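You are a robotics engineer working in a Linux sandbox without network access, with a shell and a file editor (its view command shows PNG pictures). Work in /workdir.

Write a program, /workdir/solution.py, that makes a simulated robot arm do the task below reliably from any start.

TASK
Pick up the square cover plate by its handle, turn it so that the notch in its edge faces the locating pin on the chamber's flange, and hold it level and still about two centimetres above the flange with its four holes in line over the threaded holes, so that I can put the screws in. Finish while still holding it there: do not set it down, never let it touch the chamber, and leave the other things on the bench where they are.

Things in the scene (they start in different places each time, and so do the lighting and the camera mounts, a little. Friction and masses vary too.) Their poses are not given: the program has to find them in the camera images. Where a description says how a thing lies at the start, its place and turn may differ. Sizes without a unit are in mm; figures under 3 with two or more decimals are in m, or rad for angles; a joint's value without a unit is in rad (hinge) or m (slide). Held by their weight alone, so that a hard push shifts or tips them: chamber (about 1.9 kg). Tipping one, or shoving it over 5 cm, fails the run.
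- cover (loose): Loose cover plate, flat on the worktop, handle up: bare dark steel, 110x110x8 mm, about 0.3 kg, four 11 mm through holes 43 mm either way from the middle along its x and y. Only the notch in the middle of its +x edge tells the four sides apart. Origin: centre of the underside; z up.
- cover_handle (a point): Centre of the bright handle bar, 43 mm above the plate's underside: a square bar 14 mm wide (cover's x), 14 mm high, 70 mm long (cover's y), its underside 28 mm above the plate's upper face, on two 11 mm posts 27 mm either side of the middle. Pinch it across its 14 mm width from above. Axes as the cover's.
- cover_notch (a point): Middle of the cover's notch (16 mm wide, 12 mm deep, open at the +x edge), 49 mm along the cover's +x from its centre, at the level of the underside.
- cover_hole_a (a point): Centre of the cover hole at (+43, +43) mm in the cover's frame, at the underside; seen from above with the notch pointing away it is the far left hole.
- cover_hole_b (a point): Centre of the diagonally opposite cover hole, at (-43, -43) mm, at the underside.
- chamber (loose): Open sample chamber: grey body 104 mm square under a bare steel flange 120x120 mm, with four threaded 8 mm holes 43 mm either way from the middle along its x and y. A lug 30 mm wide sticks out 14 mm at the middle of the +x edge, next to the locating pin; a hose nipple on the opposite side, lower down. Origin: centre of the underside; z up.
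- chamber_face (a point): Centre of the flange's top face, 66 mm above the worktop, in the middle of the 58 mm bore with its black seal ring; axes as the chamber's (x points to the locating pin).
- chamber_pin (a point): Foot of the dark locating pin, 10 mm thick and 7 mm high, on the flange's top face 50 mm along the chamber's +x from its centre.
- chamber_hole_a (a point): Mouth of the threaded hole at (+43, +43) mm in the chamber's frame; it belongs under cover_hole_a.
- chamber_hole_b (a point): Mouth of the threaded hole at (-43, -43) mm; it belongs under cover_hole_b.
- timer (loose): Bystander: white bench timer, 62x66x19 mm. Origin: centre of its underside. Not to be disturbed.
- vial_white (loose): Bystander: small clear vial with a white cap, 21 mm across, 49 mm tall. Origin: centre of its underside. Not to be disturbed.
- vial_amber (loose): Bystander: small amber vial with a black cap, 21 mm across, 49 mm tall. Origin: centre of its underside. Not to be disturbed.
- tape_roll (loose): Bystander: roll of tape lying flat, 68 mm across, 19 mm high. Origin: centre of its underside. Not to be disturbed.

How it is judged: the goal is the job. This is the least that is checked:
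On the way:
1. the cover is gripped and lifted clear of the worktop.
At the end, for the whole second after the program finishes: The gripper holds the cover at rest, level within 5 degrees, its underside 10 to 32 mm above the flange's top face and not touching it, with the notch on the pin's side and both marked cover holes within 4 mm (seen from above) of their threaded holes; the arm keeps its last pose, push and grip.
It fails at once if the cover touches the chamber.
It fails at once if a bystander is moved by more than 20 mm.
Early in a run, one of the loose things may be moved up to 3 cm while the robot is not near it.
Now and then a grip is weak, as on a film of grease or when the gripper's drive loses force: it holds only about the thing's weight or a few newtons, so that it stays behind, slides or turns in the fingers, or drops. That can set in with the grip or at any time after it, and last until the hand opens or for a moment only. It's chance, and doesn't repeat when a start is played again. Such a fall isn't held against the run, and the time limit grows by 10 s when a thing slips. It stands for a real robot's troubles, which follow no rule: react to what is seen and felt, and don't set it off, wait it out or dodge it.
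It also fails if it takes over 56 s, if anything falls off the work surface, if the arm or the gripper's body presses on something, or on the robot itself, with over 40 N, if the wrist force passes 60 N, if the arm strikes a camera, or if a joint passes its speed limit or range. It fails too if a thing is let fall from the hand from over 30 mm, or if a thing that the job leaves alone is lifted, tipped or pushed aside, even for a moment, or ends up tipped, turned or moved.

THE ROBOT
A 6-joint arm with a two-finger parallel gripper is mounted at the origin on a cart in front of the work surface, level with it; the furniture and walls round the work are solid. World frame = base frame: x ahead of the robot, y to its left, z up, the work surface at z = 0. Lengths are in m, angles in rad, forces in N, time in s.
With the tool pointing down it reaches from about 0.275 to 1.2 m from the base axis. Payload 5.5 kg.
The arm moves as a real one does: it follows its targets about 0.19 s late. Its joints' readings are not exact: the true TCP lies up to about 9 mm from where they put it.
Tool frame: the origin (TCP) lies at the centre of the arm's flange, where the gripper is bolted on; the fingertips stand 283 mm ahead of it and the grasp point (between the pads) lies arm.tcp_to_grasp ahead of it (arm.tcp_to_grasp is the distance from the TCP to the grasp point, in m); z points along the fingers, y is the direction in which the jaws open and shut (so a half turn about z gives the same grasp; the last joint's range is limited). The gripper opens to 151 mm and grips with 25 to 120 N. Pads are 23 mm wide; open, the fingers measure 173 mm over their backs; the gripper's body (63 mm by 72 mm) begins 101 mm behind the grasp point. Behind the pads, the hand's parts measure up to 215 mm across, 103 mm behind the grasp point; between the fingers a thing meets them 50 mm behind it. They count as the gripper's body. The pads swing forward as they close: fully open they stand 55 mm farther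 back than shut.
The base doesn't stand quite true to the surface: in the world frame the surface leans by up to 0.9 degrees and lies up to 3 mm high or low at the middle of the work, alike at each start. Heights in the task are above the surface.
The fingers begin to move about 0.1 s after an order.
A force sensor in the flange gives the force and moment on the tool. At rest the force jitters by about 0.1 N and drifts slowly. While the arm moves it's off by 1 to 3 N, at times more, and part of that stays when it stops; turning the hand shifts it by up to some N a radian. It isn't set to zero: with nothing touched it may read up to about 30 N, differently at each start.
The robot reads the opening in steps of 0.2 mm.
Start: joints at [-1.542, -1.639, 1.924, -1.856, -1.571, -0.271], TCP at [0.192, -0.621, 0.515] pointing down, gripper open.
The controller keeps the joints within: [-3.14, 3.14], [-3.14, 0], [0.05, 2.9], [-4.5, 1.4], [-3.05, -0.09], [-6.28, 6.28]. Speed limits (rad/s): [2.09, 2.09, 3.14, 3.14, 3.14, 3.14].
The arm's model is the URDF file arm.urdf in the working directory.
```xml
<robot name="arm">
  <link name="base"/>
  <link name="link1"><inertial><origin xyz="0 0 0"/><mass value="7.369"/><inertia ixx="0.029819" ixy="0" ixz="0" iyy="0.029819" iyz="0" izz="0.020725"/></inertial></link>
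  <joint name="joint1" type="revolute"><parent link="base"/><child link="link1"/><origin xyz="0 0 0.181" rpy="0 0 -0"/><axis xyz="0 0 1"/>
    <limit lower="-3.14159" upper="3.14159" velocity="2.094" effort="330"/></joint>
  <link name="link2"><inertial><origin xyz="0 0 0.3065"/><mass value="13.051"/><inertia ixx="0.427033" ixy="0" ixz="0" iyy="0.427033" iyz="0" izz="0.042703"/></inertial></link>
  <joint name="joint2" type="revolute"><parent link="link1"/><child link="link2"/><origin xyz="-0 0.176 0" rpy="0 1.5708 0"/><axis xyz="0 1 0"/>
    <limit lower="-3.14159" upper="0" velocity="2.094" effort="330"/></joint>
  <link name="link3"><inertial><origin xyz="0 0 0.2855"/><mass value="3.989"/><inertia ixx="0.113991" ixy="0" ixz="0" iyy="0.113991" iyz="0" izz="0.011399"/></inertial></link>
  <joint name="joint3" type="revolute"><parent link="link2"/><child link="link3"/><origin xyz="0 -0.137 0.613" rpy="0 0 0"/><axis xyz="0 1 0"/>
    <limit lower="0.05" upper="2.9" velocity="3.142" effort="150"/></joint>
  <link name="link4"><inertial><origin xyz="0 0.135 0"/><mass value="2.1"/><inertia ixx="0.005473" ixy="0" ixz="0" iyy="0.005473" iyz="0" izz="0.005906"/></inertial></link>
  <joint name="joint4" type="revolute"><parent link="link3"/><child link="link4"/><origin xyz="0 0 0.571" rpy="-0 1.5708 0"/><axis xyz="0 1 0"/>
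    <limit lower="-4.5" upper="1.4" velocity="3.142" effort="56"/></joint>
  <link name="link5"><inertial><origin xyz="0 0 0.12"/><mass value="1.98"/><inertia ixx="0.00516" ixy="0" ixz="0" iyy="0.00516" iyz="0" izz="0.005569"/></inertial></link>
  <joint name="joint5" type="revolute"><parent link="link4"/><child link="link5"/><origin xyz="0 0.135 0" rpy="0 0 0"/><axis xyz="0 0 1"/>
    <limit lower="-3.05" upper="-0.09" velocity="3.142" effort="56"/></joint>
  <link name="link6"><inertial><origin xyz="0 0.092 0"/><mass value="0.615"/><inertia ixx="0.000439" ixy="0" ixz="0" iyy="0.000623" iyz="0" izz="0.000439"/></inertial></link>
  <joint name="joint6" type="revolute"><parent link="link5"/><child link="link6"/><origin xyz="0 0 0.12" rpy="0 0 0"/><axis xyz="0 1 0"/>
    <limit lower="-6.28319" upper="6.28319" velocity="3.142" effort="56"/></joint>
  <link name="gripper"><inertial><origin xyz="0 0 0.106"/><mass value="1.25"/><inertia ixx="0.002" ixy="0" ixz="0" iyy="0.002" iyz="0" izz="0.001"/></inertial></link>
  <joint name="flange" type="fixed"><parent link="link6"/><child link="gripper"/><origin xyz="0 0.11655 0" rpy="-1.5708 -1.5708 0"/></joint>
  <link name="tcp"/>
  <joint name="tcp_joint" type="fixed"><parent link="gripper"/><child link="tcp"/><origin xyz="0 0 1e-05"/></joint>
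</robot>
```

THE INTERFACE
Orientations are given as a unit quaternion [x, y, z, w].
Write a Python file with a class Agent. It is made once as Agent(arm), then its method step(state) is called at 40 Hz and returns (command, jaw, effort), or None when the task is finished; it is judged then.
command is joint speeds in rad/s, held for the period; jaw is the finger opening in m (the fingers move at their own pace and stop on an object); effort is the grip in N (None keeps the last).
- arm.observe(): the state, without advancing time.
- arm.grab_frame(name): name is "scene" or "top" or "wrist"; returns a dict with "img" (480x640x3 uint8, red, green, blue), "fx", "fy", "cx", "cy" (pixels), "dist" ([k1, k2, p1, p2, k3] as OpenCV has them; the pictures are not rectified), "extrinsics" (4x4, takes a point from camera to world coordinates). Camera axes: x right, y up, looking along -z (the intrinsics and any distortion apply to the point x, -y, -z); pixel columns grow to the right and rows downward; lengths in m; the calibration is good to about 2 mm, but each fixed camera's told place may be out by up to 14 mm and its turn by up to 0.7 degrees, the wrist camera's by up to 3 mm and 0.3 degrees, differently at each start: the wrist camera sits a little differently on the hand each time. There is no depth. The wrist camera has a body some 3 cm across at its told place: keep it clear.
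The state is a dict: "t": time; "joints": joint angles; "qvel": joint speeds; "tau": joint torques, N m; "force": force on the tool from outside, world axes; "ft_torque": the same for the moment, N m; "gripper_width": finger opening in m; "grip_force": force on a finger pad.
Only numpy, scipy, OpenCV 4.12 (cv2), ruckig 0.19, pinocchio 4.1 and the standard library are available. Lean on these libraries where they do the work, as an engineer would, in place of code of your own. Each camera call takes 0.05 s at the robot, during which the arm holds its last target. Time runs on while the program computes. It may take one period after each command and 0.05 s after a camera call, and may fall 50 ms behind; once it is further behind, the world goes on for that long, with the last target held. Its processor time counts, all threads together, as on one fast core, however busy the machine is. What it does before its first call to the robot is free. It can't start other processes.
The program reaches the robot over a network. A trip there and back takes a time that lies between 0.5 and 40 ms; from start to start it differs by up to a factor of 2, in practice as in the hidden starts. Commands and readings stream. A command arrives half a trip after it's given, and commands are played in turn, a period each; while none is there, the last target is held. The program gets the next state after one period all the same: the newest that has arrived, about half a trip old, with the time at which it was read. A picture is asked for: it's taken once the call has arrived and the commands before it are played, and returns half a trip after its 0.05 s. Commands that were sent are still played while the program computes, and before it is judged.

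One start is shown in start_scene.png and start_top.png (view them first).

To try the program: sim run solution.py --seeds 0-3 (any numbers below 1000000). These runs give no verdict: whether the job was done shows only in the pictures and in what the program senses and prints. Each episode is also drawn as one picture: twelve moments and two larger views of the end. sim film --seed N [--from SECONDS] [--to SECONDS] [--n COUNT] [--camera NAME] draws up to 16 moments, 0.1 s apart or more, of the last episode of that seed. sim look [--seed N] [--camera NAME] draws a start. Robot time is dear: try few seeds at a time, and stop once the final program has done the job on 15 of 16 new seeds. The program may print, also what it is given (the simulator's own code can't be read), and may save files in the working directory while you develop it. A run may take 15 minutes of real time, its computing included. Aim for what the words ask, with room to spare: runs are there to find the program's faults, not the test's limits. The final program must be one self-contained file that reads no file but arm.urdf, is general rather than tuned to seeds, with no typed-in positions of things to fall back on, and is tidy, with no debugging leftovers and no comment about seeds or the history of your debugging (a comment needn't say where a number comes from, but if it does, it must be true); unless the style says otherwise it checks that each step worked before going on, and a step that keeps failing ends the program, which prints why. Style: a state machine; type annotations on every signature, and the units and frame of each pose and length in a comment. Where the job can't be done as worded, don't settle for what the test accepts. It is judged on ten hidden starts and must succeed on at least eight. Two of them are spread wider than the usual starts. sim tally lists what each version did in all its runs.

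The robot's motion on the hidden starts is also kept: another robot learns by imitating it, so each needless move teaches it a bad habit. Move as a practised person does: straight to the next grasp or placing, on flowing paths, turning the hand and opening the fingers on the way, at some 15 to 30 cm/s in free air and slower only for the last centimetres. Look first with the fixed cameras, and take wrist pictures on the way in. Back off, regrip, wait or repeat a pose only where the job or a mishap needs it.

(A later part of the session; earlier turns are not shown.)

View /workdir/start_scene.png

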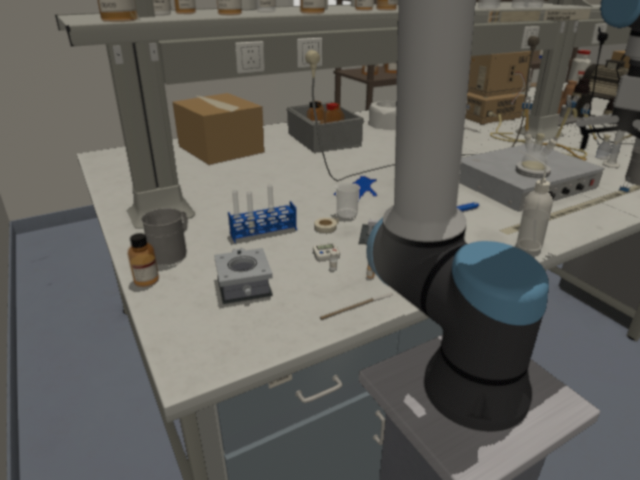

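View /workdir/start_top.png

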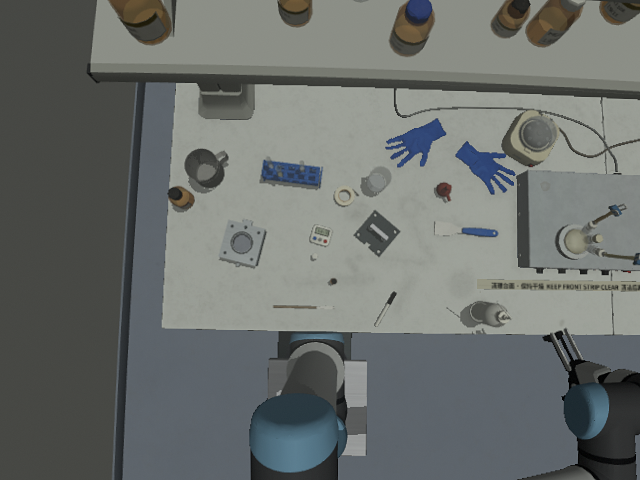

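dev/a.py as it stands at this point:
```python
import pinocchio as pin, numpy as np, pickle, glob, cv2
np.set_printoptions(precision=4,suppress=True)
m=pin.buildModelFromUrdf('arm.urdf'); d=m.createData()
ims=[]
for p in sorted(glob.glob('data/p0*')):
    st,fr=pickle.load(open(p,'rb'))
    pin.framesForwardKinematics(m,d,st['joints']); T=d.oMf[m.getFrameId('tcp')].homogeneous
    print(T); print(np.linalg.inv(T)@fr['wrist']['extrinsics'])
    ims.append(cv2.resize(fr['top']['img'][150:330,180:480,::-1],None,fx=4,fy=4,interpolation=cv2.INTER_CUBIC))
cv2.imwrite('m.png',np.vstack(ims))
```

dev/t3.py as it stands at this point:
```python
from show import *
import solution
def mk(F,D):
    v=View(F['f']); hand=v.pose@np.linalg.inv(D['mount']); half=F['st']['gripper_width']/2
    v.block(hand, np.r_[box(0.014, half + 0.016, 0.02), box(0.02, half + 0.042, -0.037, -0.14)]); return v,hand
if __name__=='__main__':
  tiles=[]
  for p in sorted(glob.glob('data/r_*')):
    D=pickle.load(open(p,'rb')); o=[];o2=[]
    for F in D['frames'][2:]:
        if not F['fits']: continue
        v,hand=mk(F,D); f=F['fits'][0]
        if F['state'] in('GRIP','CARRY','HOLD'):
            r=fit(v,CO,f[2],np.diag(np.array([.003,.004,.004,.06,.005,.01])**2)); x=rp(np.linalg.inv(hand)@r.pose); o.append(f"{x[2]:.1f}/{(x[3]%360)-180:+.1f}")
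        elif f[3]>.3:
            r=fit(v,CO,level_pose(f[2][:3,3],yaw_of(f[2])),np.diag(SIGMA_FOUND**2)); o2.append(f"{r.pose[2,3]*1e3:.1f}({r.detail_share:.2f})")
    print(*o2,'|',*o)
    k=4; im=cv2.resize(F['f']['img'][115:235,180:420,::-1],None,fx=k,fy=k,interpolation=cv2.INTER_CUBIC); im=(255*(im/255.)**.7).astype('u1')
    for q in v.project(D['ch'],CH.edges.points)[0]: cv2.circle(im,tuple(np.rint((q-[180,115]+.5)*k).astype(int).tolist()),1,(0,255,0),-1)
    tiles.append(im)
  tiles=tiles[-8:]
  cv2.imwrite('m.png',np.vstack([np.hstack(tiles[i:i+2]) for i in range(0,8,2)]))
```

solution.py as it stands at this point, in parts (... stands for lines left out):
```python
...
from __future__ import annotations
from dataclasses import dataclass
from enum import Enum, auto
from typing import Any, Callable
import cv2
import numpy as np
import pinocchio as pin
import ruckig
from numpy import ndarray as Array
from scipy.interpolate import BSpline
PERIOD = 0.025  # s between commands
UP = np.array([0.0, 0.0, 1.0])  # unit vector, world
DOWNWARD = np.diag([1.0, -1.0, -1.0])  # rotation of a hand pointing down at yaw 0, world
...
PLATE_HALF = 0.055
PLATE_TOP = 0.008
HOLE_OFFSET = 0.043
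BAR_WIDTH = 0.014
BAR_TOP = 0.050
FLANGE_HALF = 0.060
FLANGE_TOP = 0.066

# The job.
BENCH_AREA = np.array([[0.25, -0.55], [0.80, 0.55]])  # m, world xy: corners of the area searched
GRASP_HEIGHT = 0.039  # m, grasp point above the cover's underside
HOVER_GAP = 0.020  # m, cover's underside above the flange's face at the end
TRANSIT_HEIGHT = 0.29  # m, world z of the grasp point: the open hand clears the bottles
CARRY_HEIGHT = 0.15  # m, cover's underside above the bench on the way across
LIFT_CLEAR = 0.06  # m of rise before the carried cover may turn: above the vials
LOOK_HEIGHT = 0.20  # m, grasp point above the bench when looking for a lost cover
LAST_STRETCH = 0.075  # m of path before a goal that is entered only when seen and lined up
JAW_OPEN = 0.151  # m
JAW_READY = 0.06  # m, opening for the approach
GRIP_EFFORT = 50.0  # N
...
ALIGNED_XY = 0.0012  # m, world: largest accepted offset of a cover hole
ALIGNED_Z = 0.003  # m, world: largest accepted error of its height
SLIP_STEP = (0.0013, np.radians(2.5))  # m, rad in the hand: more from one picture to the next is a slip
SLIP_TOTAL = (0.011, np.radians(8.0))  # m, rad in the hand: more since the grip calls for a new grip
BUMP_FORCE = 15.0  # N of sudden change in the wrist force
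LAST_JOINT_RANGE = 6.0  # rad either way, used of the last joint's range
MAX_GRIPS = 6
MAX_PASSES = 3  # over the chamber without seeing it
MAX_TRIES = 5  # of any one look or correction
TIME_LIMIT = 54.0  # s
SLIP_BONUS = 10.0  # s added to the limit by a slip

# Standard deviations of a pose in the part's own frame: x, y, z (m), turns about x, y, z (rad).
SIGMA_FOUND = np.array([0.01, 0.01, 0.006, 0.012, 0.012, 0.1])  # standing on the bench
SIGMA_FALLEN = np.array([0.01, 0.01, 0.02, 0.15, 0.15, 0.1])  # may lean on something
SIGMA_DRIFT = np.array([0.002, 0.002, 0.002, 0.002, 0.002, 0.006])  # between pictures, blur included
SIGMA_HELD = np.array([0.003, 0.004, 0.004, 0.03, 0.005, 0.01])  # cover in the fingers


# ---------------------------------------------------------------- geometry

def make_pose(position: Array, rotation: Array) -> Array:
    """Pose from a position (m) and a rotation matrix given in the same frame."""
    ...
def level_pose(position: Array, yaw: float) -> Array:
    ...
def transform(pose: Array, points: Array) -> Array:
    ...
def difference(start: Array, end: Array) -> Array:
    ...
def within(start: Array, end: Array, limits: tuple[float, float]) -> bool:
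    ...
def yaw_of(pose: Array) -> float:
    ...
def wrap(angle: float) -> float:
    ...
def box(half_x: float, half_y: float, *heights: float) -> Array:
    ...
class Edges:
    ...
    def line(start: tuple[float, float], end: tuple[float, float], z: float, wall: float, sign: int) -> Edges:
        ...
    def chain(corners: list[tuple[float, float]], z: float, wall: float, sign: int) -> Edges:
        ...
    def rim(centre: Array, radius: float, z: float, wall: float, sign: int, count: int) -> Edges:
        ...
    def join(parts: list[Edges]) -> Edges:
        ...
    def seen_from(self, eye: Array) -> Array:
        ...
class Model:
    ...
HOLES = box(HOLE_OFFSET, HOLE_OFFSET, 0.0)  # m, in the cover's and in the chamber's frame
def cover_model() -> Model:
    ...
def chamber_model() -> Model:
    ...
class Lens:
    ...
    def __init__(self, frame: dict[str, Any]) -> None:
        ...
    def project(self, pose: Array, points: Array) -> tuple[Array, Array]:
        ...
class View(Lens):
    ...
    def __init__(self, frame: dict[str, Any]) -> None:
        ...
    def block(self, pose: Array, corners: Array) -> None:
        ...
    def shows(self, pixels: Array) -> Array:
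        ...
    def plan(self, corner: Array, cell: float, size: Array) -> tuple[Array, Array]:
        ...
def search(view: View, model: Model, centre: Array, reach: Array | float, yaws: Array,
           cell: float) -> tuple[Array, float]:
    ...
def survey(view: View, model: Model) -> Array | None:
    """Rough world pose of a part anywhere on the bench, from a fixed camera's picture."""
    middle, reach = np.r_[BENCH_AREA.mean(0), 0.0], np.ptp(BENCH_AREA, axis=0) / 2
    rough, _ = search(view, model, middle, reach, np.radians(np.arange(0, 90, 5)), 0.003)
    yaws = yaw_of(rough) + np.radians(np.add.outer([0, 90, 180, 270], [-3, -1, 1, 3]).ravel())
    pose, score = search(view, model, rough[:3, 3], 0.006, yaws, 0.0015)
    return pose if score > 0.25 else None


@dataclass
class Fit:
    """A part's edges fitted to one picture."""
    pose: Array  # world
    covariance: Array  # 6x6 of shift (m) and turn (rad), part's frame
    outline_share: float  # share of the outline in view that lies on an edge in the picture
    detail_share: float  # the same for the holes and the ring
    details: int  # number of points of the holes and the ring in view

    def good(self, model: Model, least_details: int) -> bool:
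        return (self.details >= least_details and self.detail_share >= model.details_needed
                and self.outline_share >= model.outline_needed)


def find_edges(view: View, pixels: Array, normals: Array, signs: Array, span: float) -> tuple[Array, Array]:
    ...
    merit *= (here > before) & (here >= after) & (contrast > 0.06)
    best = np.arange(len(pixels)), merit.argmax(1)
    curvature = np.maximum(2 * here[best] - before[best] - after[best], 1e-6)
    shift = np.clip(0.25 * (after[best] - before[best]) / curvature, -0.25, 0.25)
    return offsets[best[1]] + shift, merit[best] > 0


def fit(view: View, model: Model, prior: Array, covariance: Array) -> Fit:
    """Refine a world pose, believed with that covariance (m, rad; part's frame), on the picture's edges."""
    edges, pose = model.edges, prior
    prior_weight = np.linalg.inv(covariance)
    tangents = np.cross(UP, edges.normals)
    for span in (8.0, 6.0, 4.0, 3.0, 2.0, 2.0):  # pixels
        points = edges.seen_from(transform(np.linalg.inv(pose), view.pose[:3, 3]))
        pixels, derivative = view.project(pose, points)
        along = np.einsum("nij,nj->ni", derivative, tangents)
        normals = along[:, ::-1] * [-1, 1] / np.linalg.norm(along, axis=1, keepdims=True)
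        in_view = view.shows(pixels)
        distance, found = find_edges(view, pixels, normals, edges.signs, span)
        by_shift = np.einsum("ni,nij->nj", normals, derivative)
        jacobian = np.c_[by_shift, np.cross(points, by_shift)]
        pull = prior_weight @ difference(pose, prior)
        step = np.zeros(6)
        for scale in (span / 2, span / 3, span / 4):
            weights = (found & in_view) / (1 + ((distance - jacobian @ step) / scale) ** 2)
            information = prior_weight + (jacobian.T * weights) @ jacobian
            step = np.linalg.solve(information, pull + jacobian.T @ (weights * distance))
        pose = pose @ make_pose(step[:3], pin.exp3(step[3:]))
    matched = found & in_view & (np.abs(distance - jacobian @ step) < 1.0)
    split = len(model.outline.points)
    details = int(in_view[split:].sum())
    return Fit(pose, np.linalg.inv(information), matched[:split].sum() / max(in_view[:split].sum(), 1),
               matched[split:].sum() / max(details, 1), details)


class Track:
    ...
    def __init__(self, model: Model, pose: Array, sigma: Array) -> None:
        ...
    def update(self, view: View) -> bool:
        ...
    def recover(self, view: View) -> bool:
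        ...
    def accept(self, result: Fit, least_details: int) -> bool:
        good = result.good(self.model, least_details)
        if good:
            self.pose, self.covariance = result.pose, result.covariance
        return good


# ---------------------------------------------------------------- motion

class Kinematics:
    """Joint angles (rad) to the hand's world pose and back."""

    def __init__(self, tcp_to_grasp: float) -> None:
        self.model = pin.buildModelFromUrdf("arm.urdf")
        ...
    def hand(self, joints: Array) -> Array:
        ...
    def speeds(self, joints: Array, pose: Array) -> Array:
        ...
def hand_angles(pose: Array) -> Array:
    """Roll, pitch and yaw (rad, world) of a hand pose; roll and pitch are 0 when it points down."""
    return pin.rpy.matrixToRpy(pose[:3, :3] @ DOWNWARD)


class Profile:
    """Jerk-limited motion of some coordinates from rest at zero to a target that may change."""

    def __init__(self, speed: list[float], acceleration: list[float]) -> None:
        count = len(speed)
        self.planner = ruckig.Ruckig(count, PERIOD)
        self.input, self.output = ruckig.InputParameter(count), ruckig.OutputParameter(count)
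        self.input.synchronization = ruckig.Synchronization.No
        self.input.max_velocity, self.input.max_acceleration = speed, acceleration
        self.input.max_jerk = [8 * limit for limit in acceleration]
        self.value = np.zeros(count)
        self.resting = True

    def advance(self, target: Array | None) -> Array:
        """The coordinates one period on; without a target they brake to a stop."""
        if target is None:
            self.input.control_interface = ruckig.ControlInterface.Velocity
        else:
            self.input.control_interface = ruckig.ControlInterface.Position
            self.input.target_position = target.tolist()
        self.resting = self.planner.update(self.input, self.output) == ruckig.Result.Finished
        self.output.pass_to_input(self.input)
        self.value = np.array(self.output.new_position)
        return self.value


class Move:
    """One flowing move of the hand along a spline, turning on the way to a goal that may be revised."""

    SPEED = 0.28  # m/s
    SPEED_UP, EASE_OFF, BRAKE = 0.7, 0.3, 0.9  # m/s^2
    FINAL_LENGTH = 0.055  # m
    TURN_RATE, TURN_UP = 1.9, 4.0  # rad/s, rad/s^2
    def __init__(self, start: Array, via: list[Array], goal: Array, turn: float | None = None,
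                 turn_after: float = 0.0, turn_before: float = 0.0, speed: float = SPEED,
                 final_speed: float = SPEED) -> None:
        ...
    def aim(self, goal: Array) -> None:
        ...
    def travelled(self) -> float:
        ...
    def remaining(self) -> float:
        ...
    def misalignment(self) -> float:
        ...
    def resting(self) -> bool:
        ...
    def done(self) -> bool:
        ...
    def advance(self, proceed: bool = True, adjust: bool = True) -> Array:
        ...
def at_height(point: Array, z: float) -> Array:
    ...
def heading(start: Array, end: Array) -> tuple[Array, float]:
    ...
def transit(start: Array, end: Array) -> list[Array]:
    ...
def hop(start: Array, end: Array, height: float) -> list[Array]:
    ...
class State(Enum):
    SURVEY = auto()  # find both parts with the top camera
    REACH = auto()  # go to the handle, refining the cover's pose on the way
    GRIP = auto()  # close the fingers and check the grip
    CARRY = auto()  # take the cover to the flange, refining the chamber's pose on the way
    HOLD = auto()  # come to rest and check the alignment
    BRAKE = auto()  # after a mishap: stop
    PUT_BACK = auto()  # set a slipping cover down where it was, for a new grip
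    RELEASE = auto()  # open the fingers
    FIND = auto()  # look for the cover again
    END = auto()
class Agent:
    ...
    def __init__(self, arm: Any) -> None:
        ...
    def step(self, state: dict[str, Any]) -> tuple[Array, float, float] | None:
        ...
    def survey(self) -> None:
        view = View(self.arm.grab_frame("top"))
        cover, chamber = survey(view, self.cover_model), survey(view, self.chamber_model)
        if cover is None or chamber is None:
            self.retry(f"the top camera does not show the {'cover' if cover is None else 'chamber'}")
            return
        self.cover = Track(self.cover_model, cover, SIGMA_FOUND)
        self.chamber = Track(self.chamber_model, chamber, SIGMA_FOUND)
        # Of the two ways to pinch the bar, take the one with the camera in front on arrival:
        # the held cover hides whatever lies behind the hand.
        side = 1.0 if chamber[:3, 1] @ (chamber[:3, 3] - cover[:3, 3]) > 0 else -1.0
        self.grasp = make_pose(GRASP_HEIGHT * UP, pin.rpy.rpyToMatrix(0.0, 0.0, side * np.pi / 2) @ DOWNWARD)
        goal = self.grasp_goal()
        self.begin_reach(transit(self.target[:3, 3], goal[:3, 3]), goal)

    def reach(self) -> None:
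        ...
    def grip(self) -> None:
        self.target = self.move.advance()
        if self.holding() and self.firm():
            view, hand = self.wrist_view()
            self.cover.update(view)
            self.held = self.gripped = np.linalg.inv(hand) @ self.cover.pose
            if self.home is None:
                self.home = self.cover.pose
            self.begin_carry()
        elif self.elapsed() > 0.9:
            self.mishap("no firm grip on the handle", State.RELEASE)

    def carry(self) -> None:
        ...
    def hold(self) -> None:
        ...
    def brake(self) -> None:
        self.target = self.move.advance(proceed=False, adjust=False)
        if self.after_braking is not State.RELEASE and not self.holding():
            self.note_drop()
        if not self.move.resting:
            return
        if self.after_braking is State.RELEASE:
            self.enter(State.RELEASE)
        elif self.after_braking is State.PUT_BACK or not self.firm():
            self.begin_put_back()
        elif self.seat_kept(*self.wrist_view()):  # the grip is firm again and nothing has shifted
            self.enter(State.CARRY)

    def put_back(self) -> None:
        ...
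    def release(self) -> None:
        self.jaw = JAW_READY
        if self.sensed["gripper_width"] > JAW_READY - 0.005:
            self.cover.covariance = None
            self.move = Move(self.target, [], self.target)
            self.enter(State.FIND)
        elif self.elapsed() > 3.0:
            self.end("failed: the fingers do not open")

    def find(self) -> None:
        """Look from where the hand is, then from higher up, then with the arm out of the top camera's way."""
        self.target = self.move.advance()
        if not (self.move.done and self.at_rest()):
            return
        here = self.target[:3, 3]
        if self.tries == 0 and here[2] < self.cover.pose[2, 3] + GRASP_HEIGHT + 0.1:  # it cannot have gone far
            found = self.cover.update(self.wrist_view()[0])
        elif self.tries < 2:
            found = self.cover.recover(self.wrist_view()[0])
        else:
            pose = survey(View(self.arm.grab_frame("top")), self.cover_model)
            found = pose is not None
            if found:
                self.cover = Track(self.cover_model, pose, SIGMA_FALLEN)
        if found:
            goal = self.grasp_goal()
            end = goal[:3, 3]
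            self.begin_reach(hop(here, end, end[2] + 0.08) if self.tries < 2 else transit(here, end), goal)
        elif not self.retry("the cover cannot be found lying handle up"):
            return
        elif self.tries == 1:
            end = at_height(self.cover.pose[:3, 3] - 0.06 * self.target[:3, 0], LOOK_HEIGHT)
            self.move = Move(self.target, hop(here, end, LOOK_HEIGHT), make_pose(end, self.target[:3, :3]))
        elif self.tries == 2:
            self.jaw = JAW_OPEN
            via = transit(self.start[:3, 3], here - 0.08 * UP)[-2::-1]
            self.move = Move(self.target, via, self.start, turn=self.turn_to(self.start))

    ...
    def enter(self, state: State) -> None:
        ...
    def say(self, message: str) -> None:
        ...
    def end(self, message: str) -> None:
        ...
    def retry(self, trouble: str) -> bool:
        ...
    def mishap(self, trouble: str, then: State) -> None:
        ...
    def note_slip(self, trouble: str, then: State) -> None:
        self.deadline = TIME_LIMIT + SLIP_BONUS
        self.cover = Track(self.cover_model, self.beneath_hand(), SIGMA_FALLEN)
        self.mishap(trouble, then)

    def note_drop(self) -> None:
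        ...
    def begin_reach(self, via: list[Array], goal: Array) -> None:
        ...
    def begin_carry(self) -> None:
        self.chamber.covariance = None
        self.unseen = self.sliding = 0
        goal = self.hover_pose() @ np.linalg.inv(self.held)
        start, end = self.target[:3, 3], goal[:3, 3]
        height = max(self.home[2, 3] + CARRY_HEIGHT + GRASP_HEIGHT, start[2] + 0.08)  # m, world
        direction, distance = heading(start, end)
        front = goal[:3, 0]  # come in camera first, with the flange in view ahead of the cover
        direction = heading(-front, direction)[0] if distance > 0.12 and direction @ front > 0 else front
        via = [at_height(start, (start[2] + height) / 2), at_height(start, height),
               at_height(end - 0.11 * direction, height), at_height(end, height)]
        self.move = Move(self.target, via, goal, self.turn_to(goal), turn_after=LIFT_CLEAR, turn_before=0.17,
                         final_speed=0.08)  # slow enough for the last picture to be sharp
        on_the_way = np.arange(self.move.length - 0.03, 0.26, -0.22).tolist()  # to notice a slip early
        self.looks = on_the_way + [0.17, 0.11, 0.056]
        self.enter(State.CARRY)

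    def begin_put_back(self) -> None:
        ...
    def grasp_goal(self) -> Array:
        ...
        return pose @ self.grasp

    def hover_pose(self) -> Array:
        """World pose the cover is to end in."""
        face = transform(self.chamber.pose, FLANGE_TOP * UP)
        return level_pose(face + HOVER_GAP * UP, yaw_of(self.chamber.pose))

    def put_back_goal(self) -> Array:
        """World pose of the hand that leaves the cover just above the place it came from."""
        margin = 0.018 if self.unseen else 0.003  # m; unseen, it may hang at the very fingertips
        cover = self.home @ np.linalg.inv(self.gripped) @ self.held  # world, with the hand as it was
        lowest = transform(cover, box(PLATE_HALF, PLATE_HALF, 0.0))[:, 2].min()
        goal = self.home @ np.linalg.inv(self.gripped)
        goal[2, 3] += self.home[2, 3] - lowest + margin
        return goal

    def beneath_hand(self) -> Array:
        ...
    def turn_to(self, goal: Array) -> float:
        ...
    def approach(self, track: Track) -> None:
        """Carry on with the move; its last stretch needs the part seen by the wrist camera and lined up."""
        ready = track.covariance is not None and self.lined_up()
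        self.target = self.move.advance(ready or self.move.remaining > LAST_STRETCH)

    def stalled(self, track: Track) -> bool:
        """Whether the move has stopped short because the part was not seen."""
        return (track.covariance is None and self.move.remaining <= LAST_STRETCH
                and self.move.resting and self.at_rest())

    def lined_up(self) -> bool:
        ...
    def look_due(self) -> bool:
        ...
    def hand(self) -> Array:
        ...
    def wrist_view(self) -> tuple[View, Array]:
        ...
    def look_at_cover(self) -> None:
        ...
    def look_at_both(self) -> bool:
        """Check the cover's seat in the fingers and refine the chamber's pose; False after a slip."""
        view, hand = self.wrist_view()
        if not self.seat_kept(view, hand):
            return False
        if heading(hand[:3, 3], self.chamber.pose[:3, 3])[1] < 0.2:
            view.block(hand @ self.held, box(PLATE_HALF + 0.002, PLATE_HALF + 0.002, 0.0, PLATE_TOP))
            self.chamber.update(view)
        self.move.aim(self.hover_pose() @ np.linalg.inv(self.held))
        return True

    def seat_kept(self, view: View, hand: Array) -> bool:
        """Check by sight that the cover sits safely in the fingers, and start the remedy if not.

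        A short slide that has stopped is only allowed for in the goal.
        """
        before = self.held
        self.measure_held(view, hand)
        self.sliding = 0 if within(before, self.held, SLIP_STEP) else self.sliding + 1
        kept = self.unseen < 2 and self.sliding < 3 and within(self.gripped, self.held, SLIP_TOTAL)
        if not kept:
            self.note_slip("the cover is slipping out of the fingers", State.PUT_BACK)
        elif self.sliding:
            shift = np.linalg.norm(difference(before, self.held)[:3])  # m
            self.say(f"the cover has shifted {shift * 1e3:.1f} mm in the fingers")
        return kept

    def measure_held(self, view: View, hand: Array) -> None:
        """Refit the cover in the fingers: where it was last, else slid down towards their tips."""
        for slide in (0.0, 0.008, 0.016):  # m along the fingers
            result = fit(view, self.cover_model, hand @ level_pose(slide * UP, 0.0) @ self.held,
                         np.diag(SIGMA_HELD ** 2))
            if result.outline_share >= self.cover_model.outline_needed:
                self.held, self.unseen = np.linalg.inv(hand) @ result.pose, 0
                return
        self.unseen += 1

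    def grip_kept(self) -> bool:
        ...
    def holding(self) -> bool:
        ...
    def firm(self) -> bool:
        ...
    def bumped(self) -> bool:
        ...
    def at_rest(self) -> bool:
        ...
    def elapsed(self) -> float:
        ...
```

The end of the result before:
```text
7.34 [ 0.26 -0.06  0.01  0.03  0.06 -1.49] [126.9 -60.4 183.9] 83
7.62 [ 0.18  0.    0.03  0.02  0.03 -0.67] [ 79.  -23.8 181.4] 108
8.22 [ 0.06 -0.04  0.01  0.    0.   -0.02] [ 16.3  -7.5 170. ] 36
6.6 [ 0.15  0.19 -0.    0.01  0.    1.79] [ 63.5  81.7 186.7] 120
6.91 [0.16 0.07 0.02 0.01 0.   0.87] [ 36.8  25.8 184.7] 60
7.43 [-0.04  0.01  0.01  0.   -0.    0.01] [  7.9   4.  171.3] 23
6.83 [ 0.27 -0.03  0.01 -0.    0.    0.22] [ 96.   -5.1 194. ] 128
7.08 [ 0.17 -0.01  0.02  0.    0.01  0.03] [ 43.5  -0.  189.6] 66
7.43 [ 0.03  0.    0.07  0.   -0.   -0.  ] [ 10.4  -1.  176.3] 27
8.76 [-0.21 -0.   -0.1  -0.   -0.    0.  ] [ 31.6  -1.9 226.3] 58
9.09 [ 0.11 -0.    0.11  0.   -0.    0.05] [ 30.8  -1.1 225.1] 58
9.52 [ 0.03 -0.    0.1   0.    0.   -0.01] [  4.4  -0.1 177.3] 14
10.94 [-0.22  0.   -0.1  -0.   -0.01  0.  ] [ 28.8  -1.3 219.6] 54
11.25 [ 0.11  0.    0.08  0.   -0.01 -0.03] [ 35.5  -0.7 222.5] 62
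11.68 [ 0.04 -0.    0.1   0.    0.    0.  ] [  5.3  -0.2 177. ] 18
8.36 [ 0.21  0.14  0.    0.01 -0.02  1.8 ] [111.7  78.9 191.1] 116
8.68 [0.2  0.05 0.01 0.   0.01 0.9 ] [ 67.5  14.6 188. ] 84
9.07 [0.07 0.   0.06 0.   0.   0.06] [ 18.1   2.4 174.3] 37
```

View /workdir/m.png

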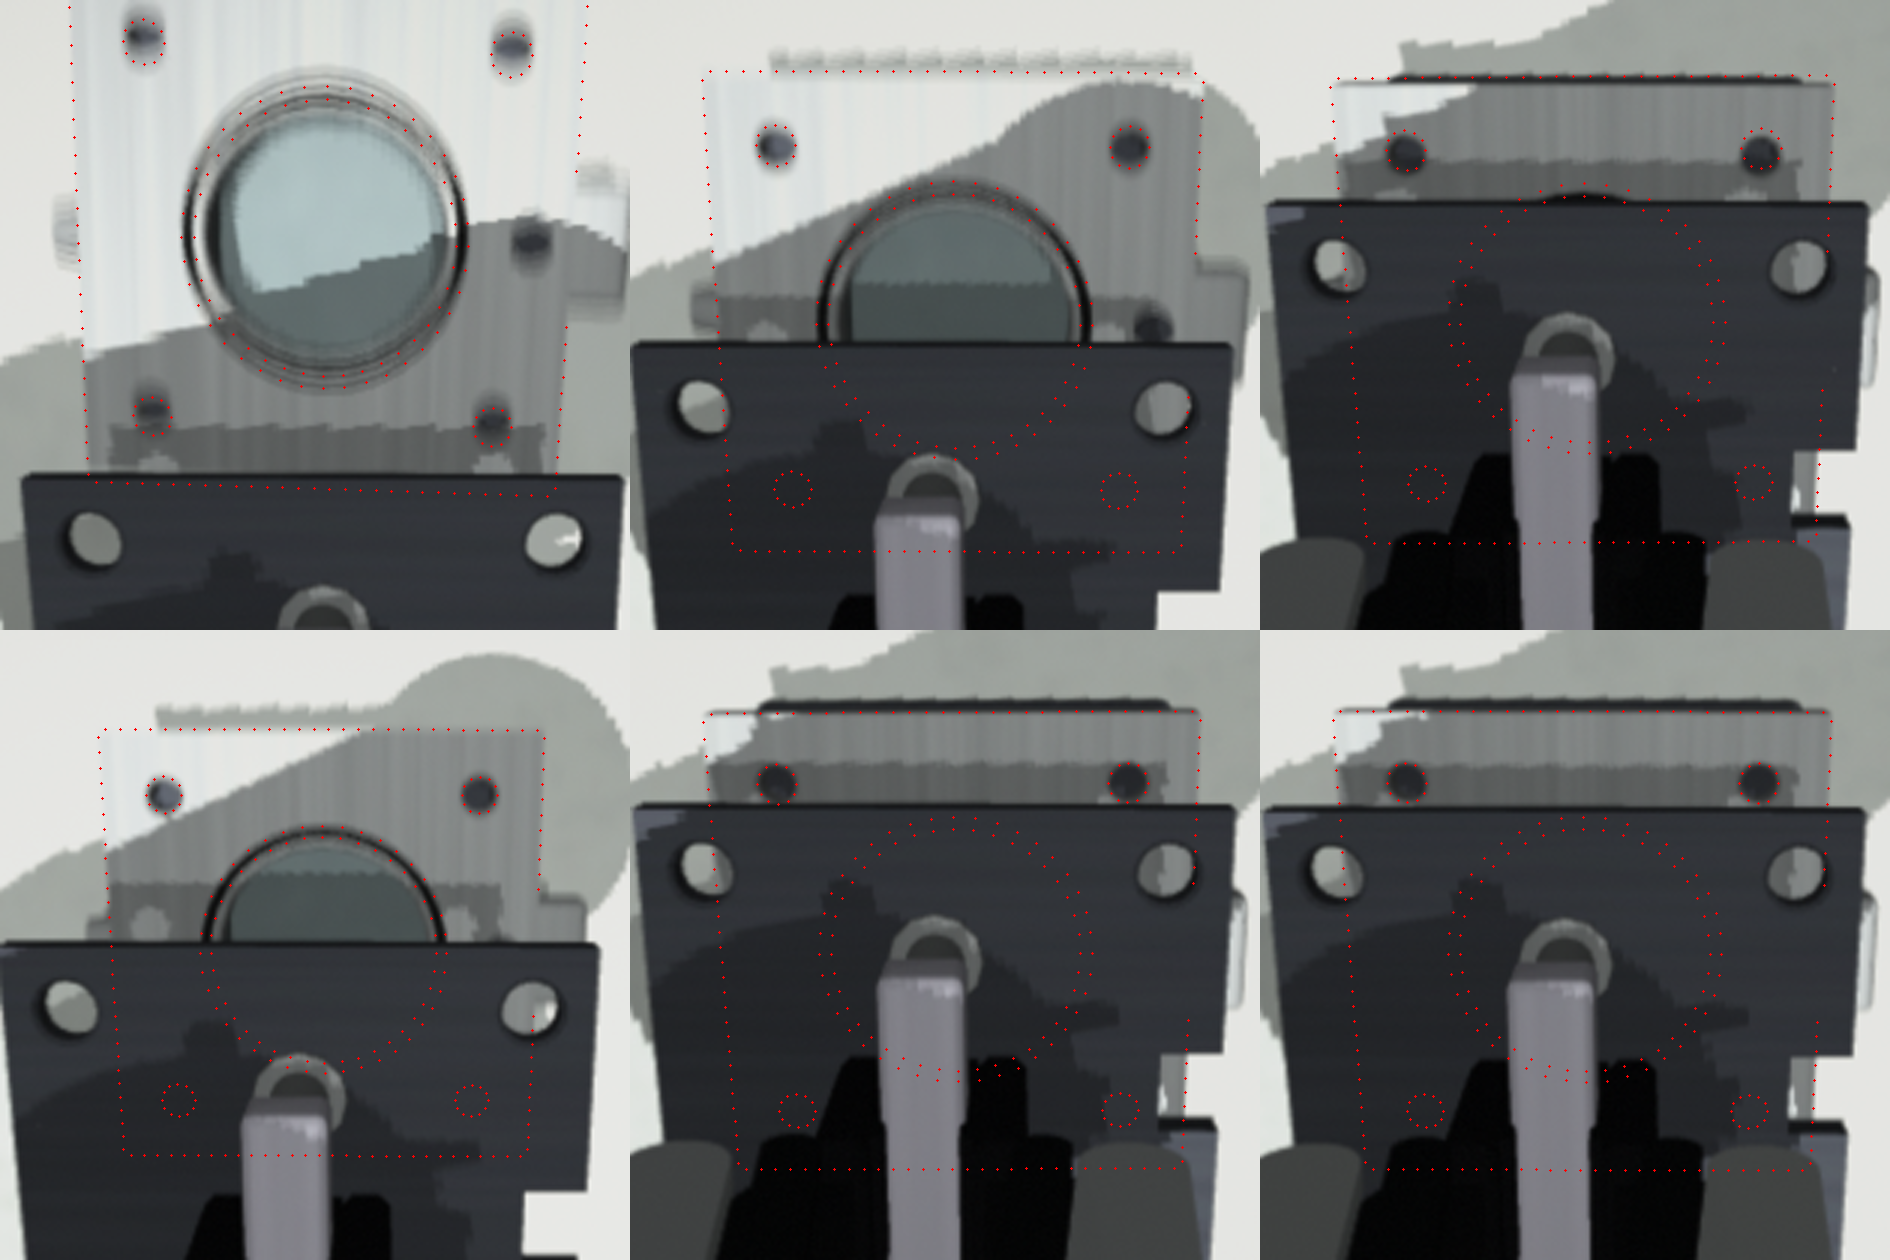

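```bash
cd /workdir; python3 - <<'E'
s=open('solution.py').read()
def R(a,b,n=1):
    global s
    assert s.count(a)==n,(s.count(a),a); s=s.replace(a,b)
a=s.index("SIGMA_FOUND ="); b=s.index("SIGMA_HELD")
s=s[:a]+'''SIGMA_UPRIGHT = np.array([0.01, 0.01, 0.005, 0.005, 0.005, 0.1])  # standing on the bench
SIGMA_FALLEN = np.array([0.01, 0.01, 0.02, 0.15, 0.15, 0.1])  # may lean on something
'''+s[b:]
R("    covariance: Array  # 6x6 of shift (m) and turn (rad), part's frame\n","")
R('''prior: Array, covariance: Array) -> Fit:
    """Refine a world pose, believed with that covariance (m, rad; part's frame), on the picture's edges."""
    edges, pose = model.edges, prior
    prior_weight = np.linalg.inv(covariance)
''','''prior: Array, sigma: Array) -> Fit:
    """Refine a world pose, believed with that spread (m, rad; part's frame), on the picture's edges."""
    edges, pose = model.edges, prior
    prior_weight = np.diag(sigma ** -2)
    on_outline = np.arange(len(edges.points)) < len(model.outline.points)
''')
R('''        step = np.zeros(6)
''','''        # Edges that may be lighter or darker are easily mistaken: they join in only once close.
        usable = found & in_view & ((edges.signs != 0) | (span <= 2.0))
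        step = np.zeros(6)
''')
R("weights = (found & in_view) / (1","weights = usable / (1")
a=s.index("    matched = found"); b=s.index("# ---------------------------------------------------------------- motion")
s=s[:a]+'''    matched = usable & (np.abs(distance - jacobian @ step) < 1.3)
    details = int(in_view[~on_outline].sum())
    return Fit(pose, matched[on_outline].sum() / max(in_view[on_outline].sum(), 1),
               matched[~on_outline].sum() / max(details, 1), details)


class Track:
    """Where a part lies, refitted in each wrist picture."""

    def __init__(self, model: Model, pose: Array, upright: bool = True) -> None:
        self.model = model
        self.pose = pose  # world
        self.upright = upright  # False if it fell and may lean on something
        self.seen = False  # whether the last wrist picture showed it

    def update(self, view: View) -> bool:
        """Refit the part, searching around in case it is not where it was thought to be."""
        if self.seen and self.accept(self.refit(view, self.pose), 12):
            return True
        yaws = yaw_of(self.pose) + np.radians(np.arange(-15, 16, 3))
        start, _ = search(view, self.model, self.pose[:3, 3], 0.065, yaws, 0.002)
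        return self.accept(self.refit(view, start), 20)

    def recover(self, view: View) -> bool:
        """Search widely for a part that fell: at any yaw, on the bench or on top of something."""
        yaws = np.radians(np.arange(0, 360, 5))
        for rise in (0.0, 0.02, FLANGE_TOP):  # m above where it was expected
            start, _ = search(view, self.model, self.pose[:3, 3] + rise * UP, 0.15, yaws, 0.003)
            result = self.refit(view, start)
            turned = abs(wrap(yaw_of(result.pose) - yaw_of(self.pose))) > np.pi / 4
            if self.accept(result, 36 if turned else 20):  # a new side forward takes three holes in view
                return True
        return False

    def refit(self, view: View, start: Array) -> Fit:
        """Fit from a world pose; a part that may lean gets two rounds, as it may be far from level."""
        if self.upright:
            return fit(view, self.model, level_pose(start[:3, 3], yaw_of(start)), SIGMA_UPRIGHT)
        return fit(view, self.model, fit(view, self.model, start, SIGMA_FALLEN).pose, SIGMA_FALLEN)

    def accept(self, result: Fit, least_details: int) -> bool:
        self.seen = result.good(self.model, least_details)
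        if self.seen:
            self.pose = result.pose
        return self.seen


'''+s[b:]
R(", SIGMA_FOUND)",")",3)
R("self.cover_model, pose, SIGMA_FALLEN)","self.cover_model, pose, upright=False)")
R("self.beneath_hand(), SIGMA_FALLEN)","self.beneath_hand(), upright=False)")
R("self.cover.covariance = None","self.cover.seen = False")
R("self.chamber.covariance = None","self.chamber.seen = False")
R("track.covariance is not None","track.seen")
R('''(track.covariance is None and self.move.remaining <= LAST_STRETCH
                and self.move.resting and self.at_rest())''',"not track.seen and self.move.remaining <= LAST_STRETCH and self.move.resting and self.at_rest()")
R(''' @ self.held,
                         np.diag(SIGMA_HELD ** 2))'''," @ self.held, SIGMA_HELD)")
R('''            self.held = self.gripped = np.linalg.inv(hand) @ self.cover.pose
''','''            self.held = np.linalg.inv(hand) @ self.cover.pose
            self.held[:3, :3] = self.grasp[:3, :3].T  # the pads square the bar up
            self.measure_held(view, hand)
            self.gripped = self.held
''')
R('''has shifted
            self.enter(State.CARRY)''','''has shifted
            self.move.aim(self.carry_goal())
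            self.enter(State.CARRY)''')
R("the grip is firm again and nothing has shifted","the grip is firm again and the cover sits safely")
R("goal = self.hover_pose() @ np.linalg.inv(self.held)","goal = self.carry_goal()")
R("self.move.aim(self.hover_pose() @ np.linalg.inv(self.held))","self.move.aim(self.carry_goal())")
R('''    def put_back_goal(''','''    def carry_goal(self) -> Array:
        """World pose of the hand that puts the cover there."""
        return self.hover_pose() @ np.linalg.inv(self.held)

    def put_back_goal(''')
R("height = max(self.home[2, 3] + CARRY_HEIGHT + GRASP_HEIGHT, start[2] + 0.08)  # m, world","height = self.home[2, 3] + CARRY_HEIGHT + GRASP_HEIGHT  # m, world")
R("CARRY_HEIGHT = 0.15 ","CARRY_HEIGHT = 0.155 ")
R("[0.17, 0.11, 0.056]","[0.18, 0.12, 0.064]")
R("FINAL_LENGTH = 0.055","FINAL_LENGTH = 0.06")
R("0.0, 0.6)","0.0, 0.55)")
open('solution.py','w').write(s)
E
sed -i 's/fit(v,CO,f\[2\],np.diag(np.array(\[.003,.004,.004,.06,.005,.01\])\*\*2))/fit(v,CO,f[2],SIGMA_HELD)/; s/np.diag(SIGMA_FOUND\*\*2)/SIGMA_UPRIGHT/' dev/t3.py
cat > dev/t4.py <<'E'
from t3 import *
rng=np.random.default_rng(0); bad=0; tot=0; rej=0
for p in sorted(glob.glob('data/r_*')):
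    D=pickle.load(open(p,'rb')); out=[]
    for name,m,state in (('co',CO,'REACH'),('ch',CH,'CARRY')):
        Fs=[F for F in D['frames'][2:] if F['state']==state and any(f[0]==name for f in F['fits'])]
        if name=='co': Fs=[F for F in Fs if F['st']['t']<5.2]; ref=[F for F in D['frames'] if F['state']=='GRIP'][0]['fits'][0][2]
        else: ref=D['ch']
        T=Track(m,level_pose(ref[:3,3]+[.02,-.025,-.006],yaw_of(ref)+.03)); out.append('|')
        for F in Fs[:4]:
            v,hand=mk(F,D)
            if name=='ch': v.block([f for f in F['fits'] if f[0]=='co'][-1][2],box(.057,.057,0,.008))
            last=[]; oa=T.accept
            T.accept=lambda r,n:(last.append(r),Track.accept(T,r,n))[1]
            ok=T.update(v); r=last[-1]; e=(r.pose[:3,3]-ref[:3,3])*1e3
            out.append(f"{'' if ok else 'X'}{np.hypot(*e[:2]):.1f},{e[2]:+.0f}({r.detail_share:.2f})")
            if ok:
              for k in range(8):
                a=rng.uniform(0,7); d=rng.choice([.002,.003,.005,.008,.015,.03]); U=Track(m,level_pose(T.pose[:3,3]+[d*np.cos(a),d*np.sin(a),rng.normal()*.003],yaw_of(T.pose)+rng.normal()*.02)); U.seen=True; tot+=1
                if not U.update(v): rej+=1
                else:
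                    e=np.linalg.norm(transform(U.pose,HOLES+m.face*UP)-transform(T.pose,HOLES+m.face*UP),axis=1); e2=np.abs(transform(U.pose,HOLES+m.face*UP)-transform(T.pose,HOLES+m.face*UP))[:,:2].max()
                    if e2>.002: bad+=1; out.append(f'[BAD {e2*1e3:.1f}]')
    print(p[-11:-4],*out)
print(tot,rej,bad)
E
python3 dev/t4.py
```

```text
903.928 | 1.2,+2(0.98) 0.4,+2(0.94) 0.4,+0(0.96) | 0.8,+0(0.98) 0.2,+0(1.00) 0.6,-0(0.93)
906.766 | X5.4,-6(0.00) 0.5,-1(0.62) [BAD 3.6] [BAD 3.5] [BAD 3.5] [BAD 3.5] [BAD 3.6] 0.1,-1(0.92) | 0.4,+0(0.98) 0.4,+0(0.98) 0.4,+0(1.00)
003.543 | 1.1,-1(1.00) 0.5,-0(0.88) 0.1,+0(1.00) | 0.3,-1(1.00) 0.7,+0(0.99) 1.3,-0(1.00) [BAD 4.4]
004.317 | 1.1,-0(1.00) 2.0,+0(0.98) 2.9,-0(1.00) | 1.4,-2(1.00) 0.7,-1(1.00) 0.7,+0(1.00)
008.589 | 2.8,+1(1.00) 1.5,+1(1.00) 1.3,-0(1.00) | 1.7,+1(1.00) 1.2,+1(1.00) 0.8,-0(1.00)
009.688 | X95.1,-7(0.29) 1.3,-1(0.96) 0.6,+0(1.00) | 1.0,+1(1.00) 0.6,+1(1.00) 0.1,+0(1.00)
046.568 | 1.0,-0(0.98) 0.3,+0(0.98) 0.7,+0(1.00) | 0.8,-1(0.98) 0.3,-0(0.99) 0.6,-0(1.00)
056.915 | 1.3,-0(1.00) 1.2,-0(0.96) 0.3,-1(0.96) | 1.1,-0(0.96) [BAD 2.9] [BAD 3.3] 0.5,-0(1.00) 0.1,+1(1.00) [BAD 4.4]
317.534 | 1.3,-1(0.98) 1.3,-1(0.97) | 0.4,+0(1.00) 0.1,+1(1.00) 0.1,+1(1.00) 0.5,-1(1.00)
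382.981 | 2.8,-0(0.98) 1.7,-0(1.00) 1.4,+0(1.00) | 2.1,-0(1.00) 1.0,+1(1.00) 0.4,+0(1.00)
458.152 | 4.6,-9(0.83) [BAD 3.7] [BAD 3.8] [BAD 3.9] [BAD 3.8] 2.6,-8(0.92) [BAD 2.6] 2.3,-2(1.00) | 1.2,-2(0.71) [BAD 4.4] [BAD 2.7] [BAD 4.1] 0.8,-0(0.82) 0.3,-0(1.00)
575.503 | 0.7,-1(0.98) [BAD 4.2] 0.9,-1(1.00) 1.0,+0(1.00) [BAD 2.8] | 1.4,-1(0.92) 0.5,-1(0.95) 0.6,-0(0.89) [BAD 2.0]
580.033 | 2.3,-0(1.00) 1.3,+1(1.00) 1.2,+0(1.00) | 1.3,-1(1.00) 0.7,-0(1.00) 0.3,-0(1.00) [BAD 11.0]
580.528 | 2.2,+0(0.92) 1.3,+1(0.92) 1.1,+0(0.92) | 1.9,+1(1.00) 1.2,+0(1.00) 0.9,+0(1.00)
582.865 | 1.6,-0(1.00) 1.0,+0(0.96) | 1.6,-0(1.00) 0.9,+0(0.97) 0.3,+0(1.00)
616.547 | 3.6,+2(0.98) 3.2,+1(0.94) 3.6,-0(1.00) | 0.2,+0(1.00) 0.1,+0(1.00) 0.5,-0(1.00)
618.571 | 3.5,+2(0.98) 2.3,+0(0.96) 2.2,+1(0.96) [BAD 5.7] | 1.7,-0(1.00) 0.3,-0(1.00) 0.3,-0(1.00) [BAD 13.3]
624.164 | 2.3,-0(0.75) 3.6,-13(0.50) 0.4,-3(0.88) | 2.7,+1(0.75) [BAD 5.1] 0.7,-0(0.70) 0.4,-0(0.78)
664.899 | 1.5,-1(1.00) 2.2,+0(0.96) | 0.1,+1(1.00) 0.3,+0(0.99) 0.2,+0(0.97) 0.2,+0(0.92)
846.113 | 2.2,-1(0.77) [BAD 4.2] 2.6,-9(0.54) 0.2,-3(0.92) | 4.5,-4(0.67) [BAD 5.7] [BAD 4.1] [BAD 5.7] [BAD 5.7] 1.1,+0(0.77) 0.3,-0(1.00)
898.224 | 4.5,-5(0.88) 3.8,-6(0.71) 1.3,-2(0.92) | 3.9,-1(0.62) [BAD 3.7] [BAD 3.6] [BAD 3.5] [BAD 3.6] [BAD 2.8] 1.7,-2(0.78) 0.3,+1(1.00)
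923.138 | 3.9,-12(0.62) 1.5,-6(1.00) 0.6,-2(1.00) [BAD 8.5] [BAD 8.6] | 1.0,+1(0.72) [BAD 4.0] 1.6,+1(0.79) 0.2,+0(1.00) 2.0,+2(0.72) [BAD 3.2]
928.913 | 2.4,+1(0.88) 2.3,+1(0.79) | 1.1,+0(1.00) [BAD 2.4] 0.2,-0(1.00) [BAD 4.3] [BAD 4.0] [BAD 4.0] 0.3,-0(0.97)
1080 4 42
```

```bash
cd /workdir; python3 - <<'E'
s=open('solution.py').read()
def R(a,b,n=1):
    global s
    assert s.count(a)==n,(s.count(a),a); s=s.replace(a,b)
a=s.index('        """Refit the part, searching'); b=s.index("    def recover(")
s=s[:a]+'''        """Refit the part; unless that fits very well, also search around, and keep the better fit."""
        fits = [self.refit(view, self.pose)] if self.seen else []
        if not fits or fits[0].details < 24 or fits[0].detail_share < 0.9:
            yaws = yaw_of(self.pose) + np.radians(np.arange(-15, 16, 3))
            fits.append(self.refit(view, search(view, self.model, self.pose[:3, 3], 0.065, yaws, 0.002)[0]))
        return self.accept(max(fits, key=Fit.support), 12 if self.seen else 20)

'''+s[b:]
R('''    def good(self, model''','''    def support(self) -> float:
        """Evidence for the pose, to compare fits in one picture: mainly the details matched."""
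        return self.details * self.detail_share + 10 * self.outline_share

    def good(self, model''')
open('solution.py','w').write(s)
E
python3 dev/t4.py | grep -E "BAD|X|^[0-9]+ [0-9]+ [0-9]+$"
```

```text
906.766 | X5.4,-6(0.00) 0.5,-1(0.62) [BAD 3.6] [BAD 3.5] [BAD 3.5] [BAD 3.6] 0.1,-1(0.92) | 0.4,+0(0.98) 0.4,+0(0.98) 0.4,+0(1.00)
009.688 | X95.1,-7(0.29) 1.3,-1(0.96) 0.6,+0(1.00) | 1.0,+1(1.00) 0.6,+1(1.00) 0.1,+0(1.00)
458.152 | 4.6,-9(0.83) [BAD 3.7] [BAD 3.9] [BAD 3.8] 2.6,-8(0.92) 2.3,-2(1.00) | 1.2,-2(0.71) 0.8,-0(0.83) 0.3,-1(1.00)
624.164 | 2.3,-0(0.75) 3.6,-13(0.50) 0.4,-3(0.88) | 2.7,+1(0.75) [BAD 5.1] 0.7,+0(0.73) 0.4,-0(0.78)
846.113 | 2.2,-1(0.77) 2.6,-9(0.54) 0.2,-3(0.92) | 4.5,-4(0.67) [BAD 5.7] [BAD 4.1] [BAD 5.7] 1.1,+0(0.77) 0.3,-0(1.00)
898.224 | 4.5,-5(0.88) 3.8,-6(0.71) 1.3,-2(0.92) | 3.9,-1(0.62) [BAD 3.6] [BAD 3.6] 1.7,-2(0.78) 0.3,+1(1.00)
923.138 | 3.9,-12(0.62) 1.5,-6(1.00) 0.6,-2(1.00) | 1.0,+1(0.72) 1.6,+1(0.80) 0.2,+0(1.00) 2.0,+2(0.74) [BAD 3.2]
1080 3 14
```

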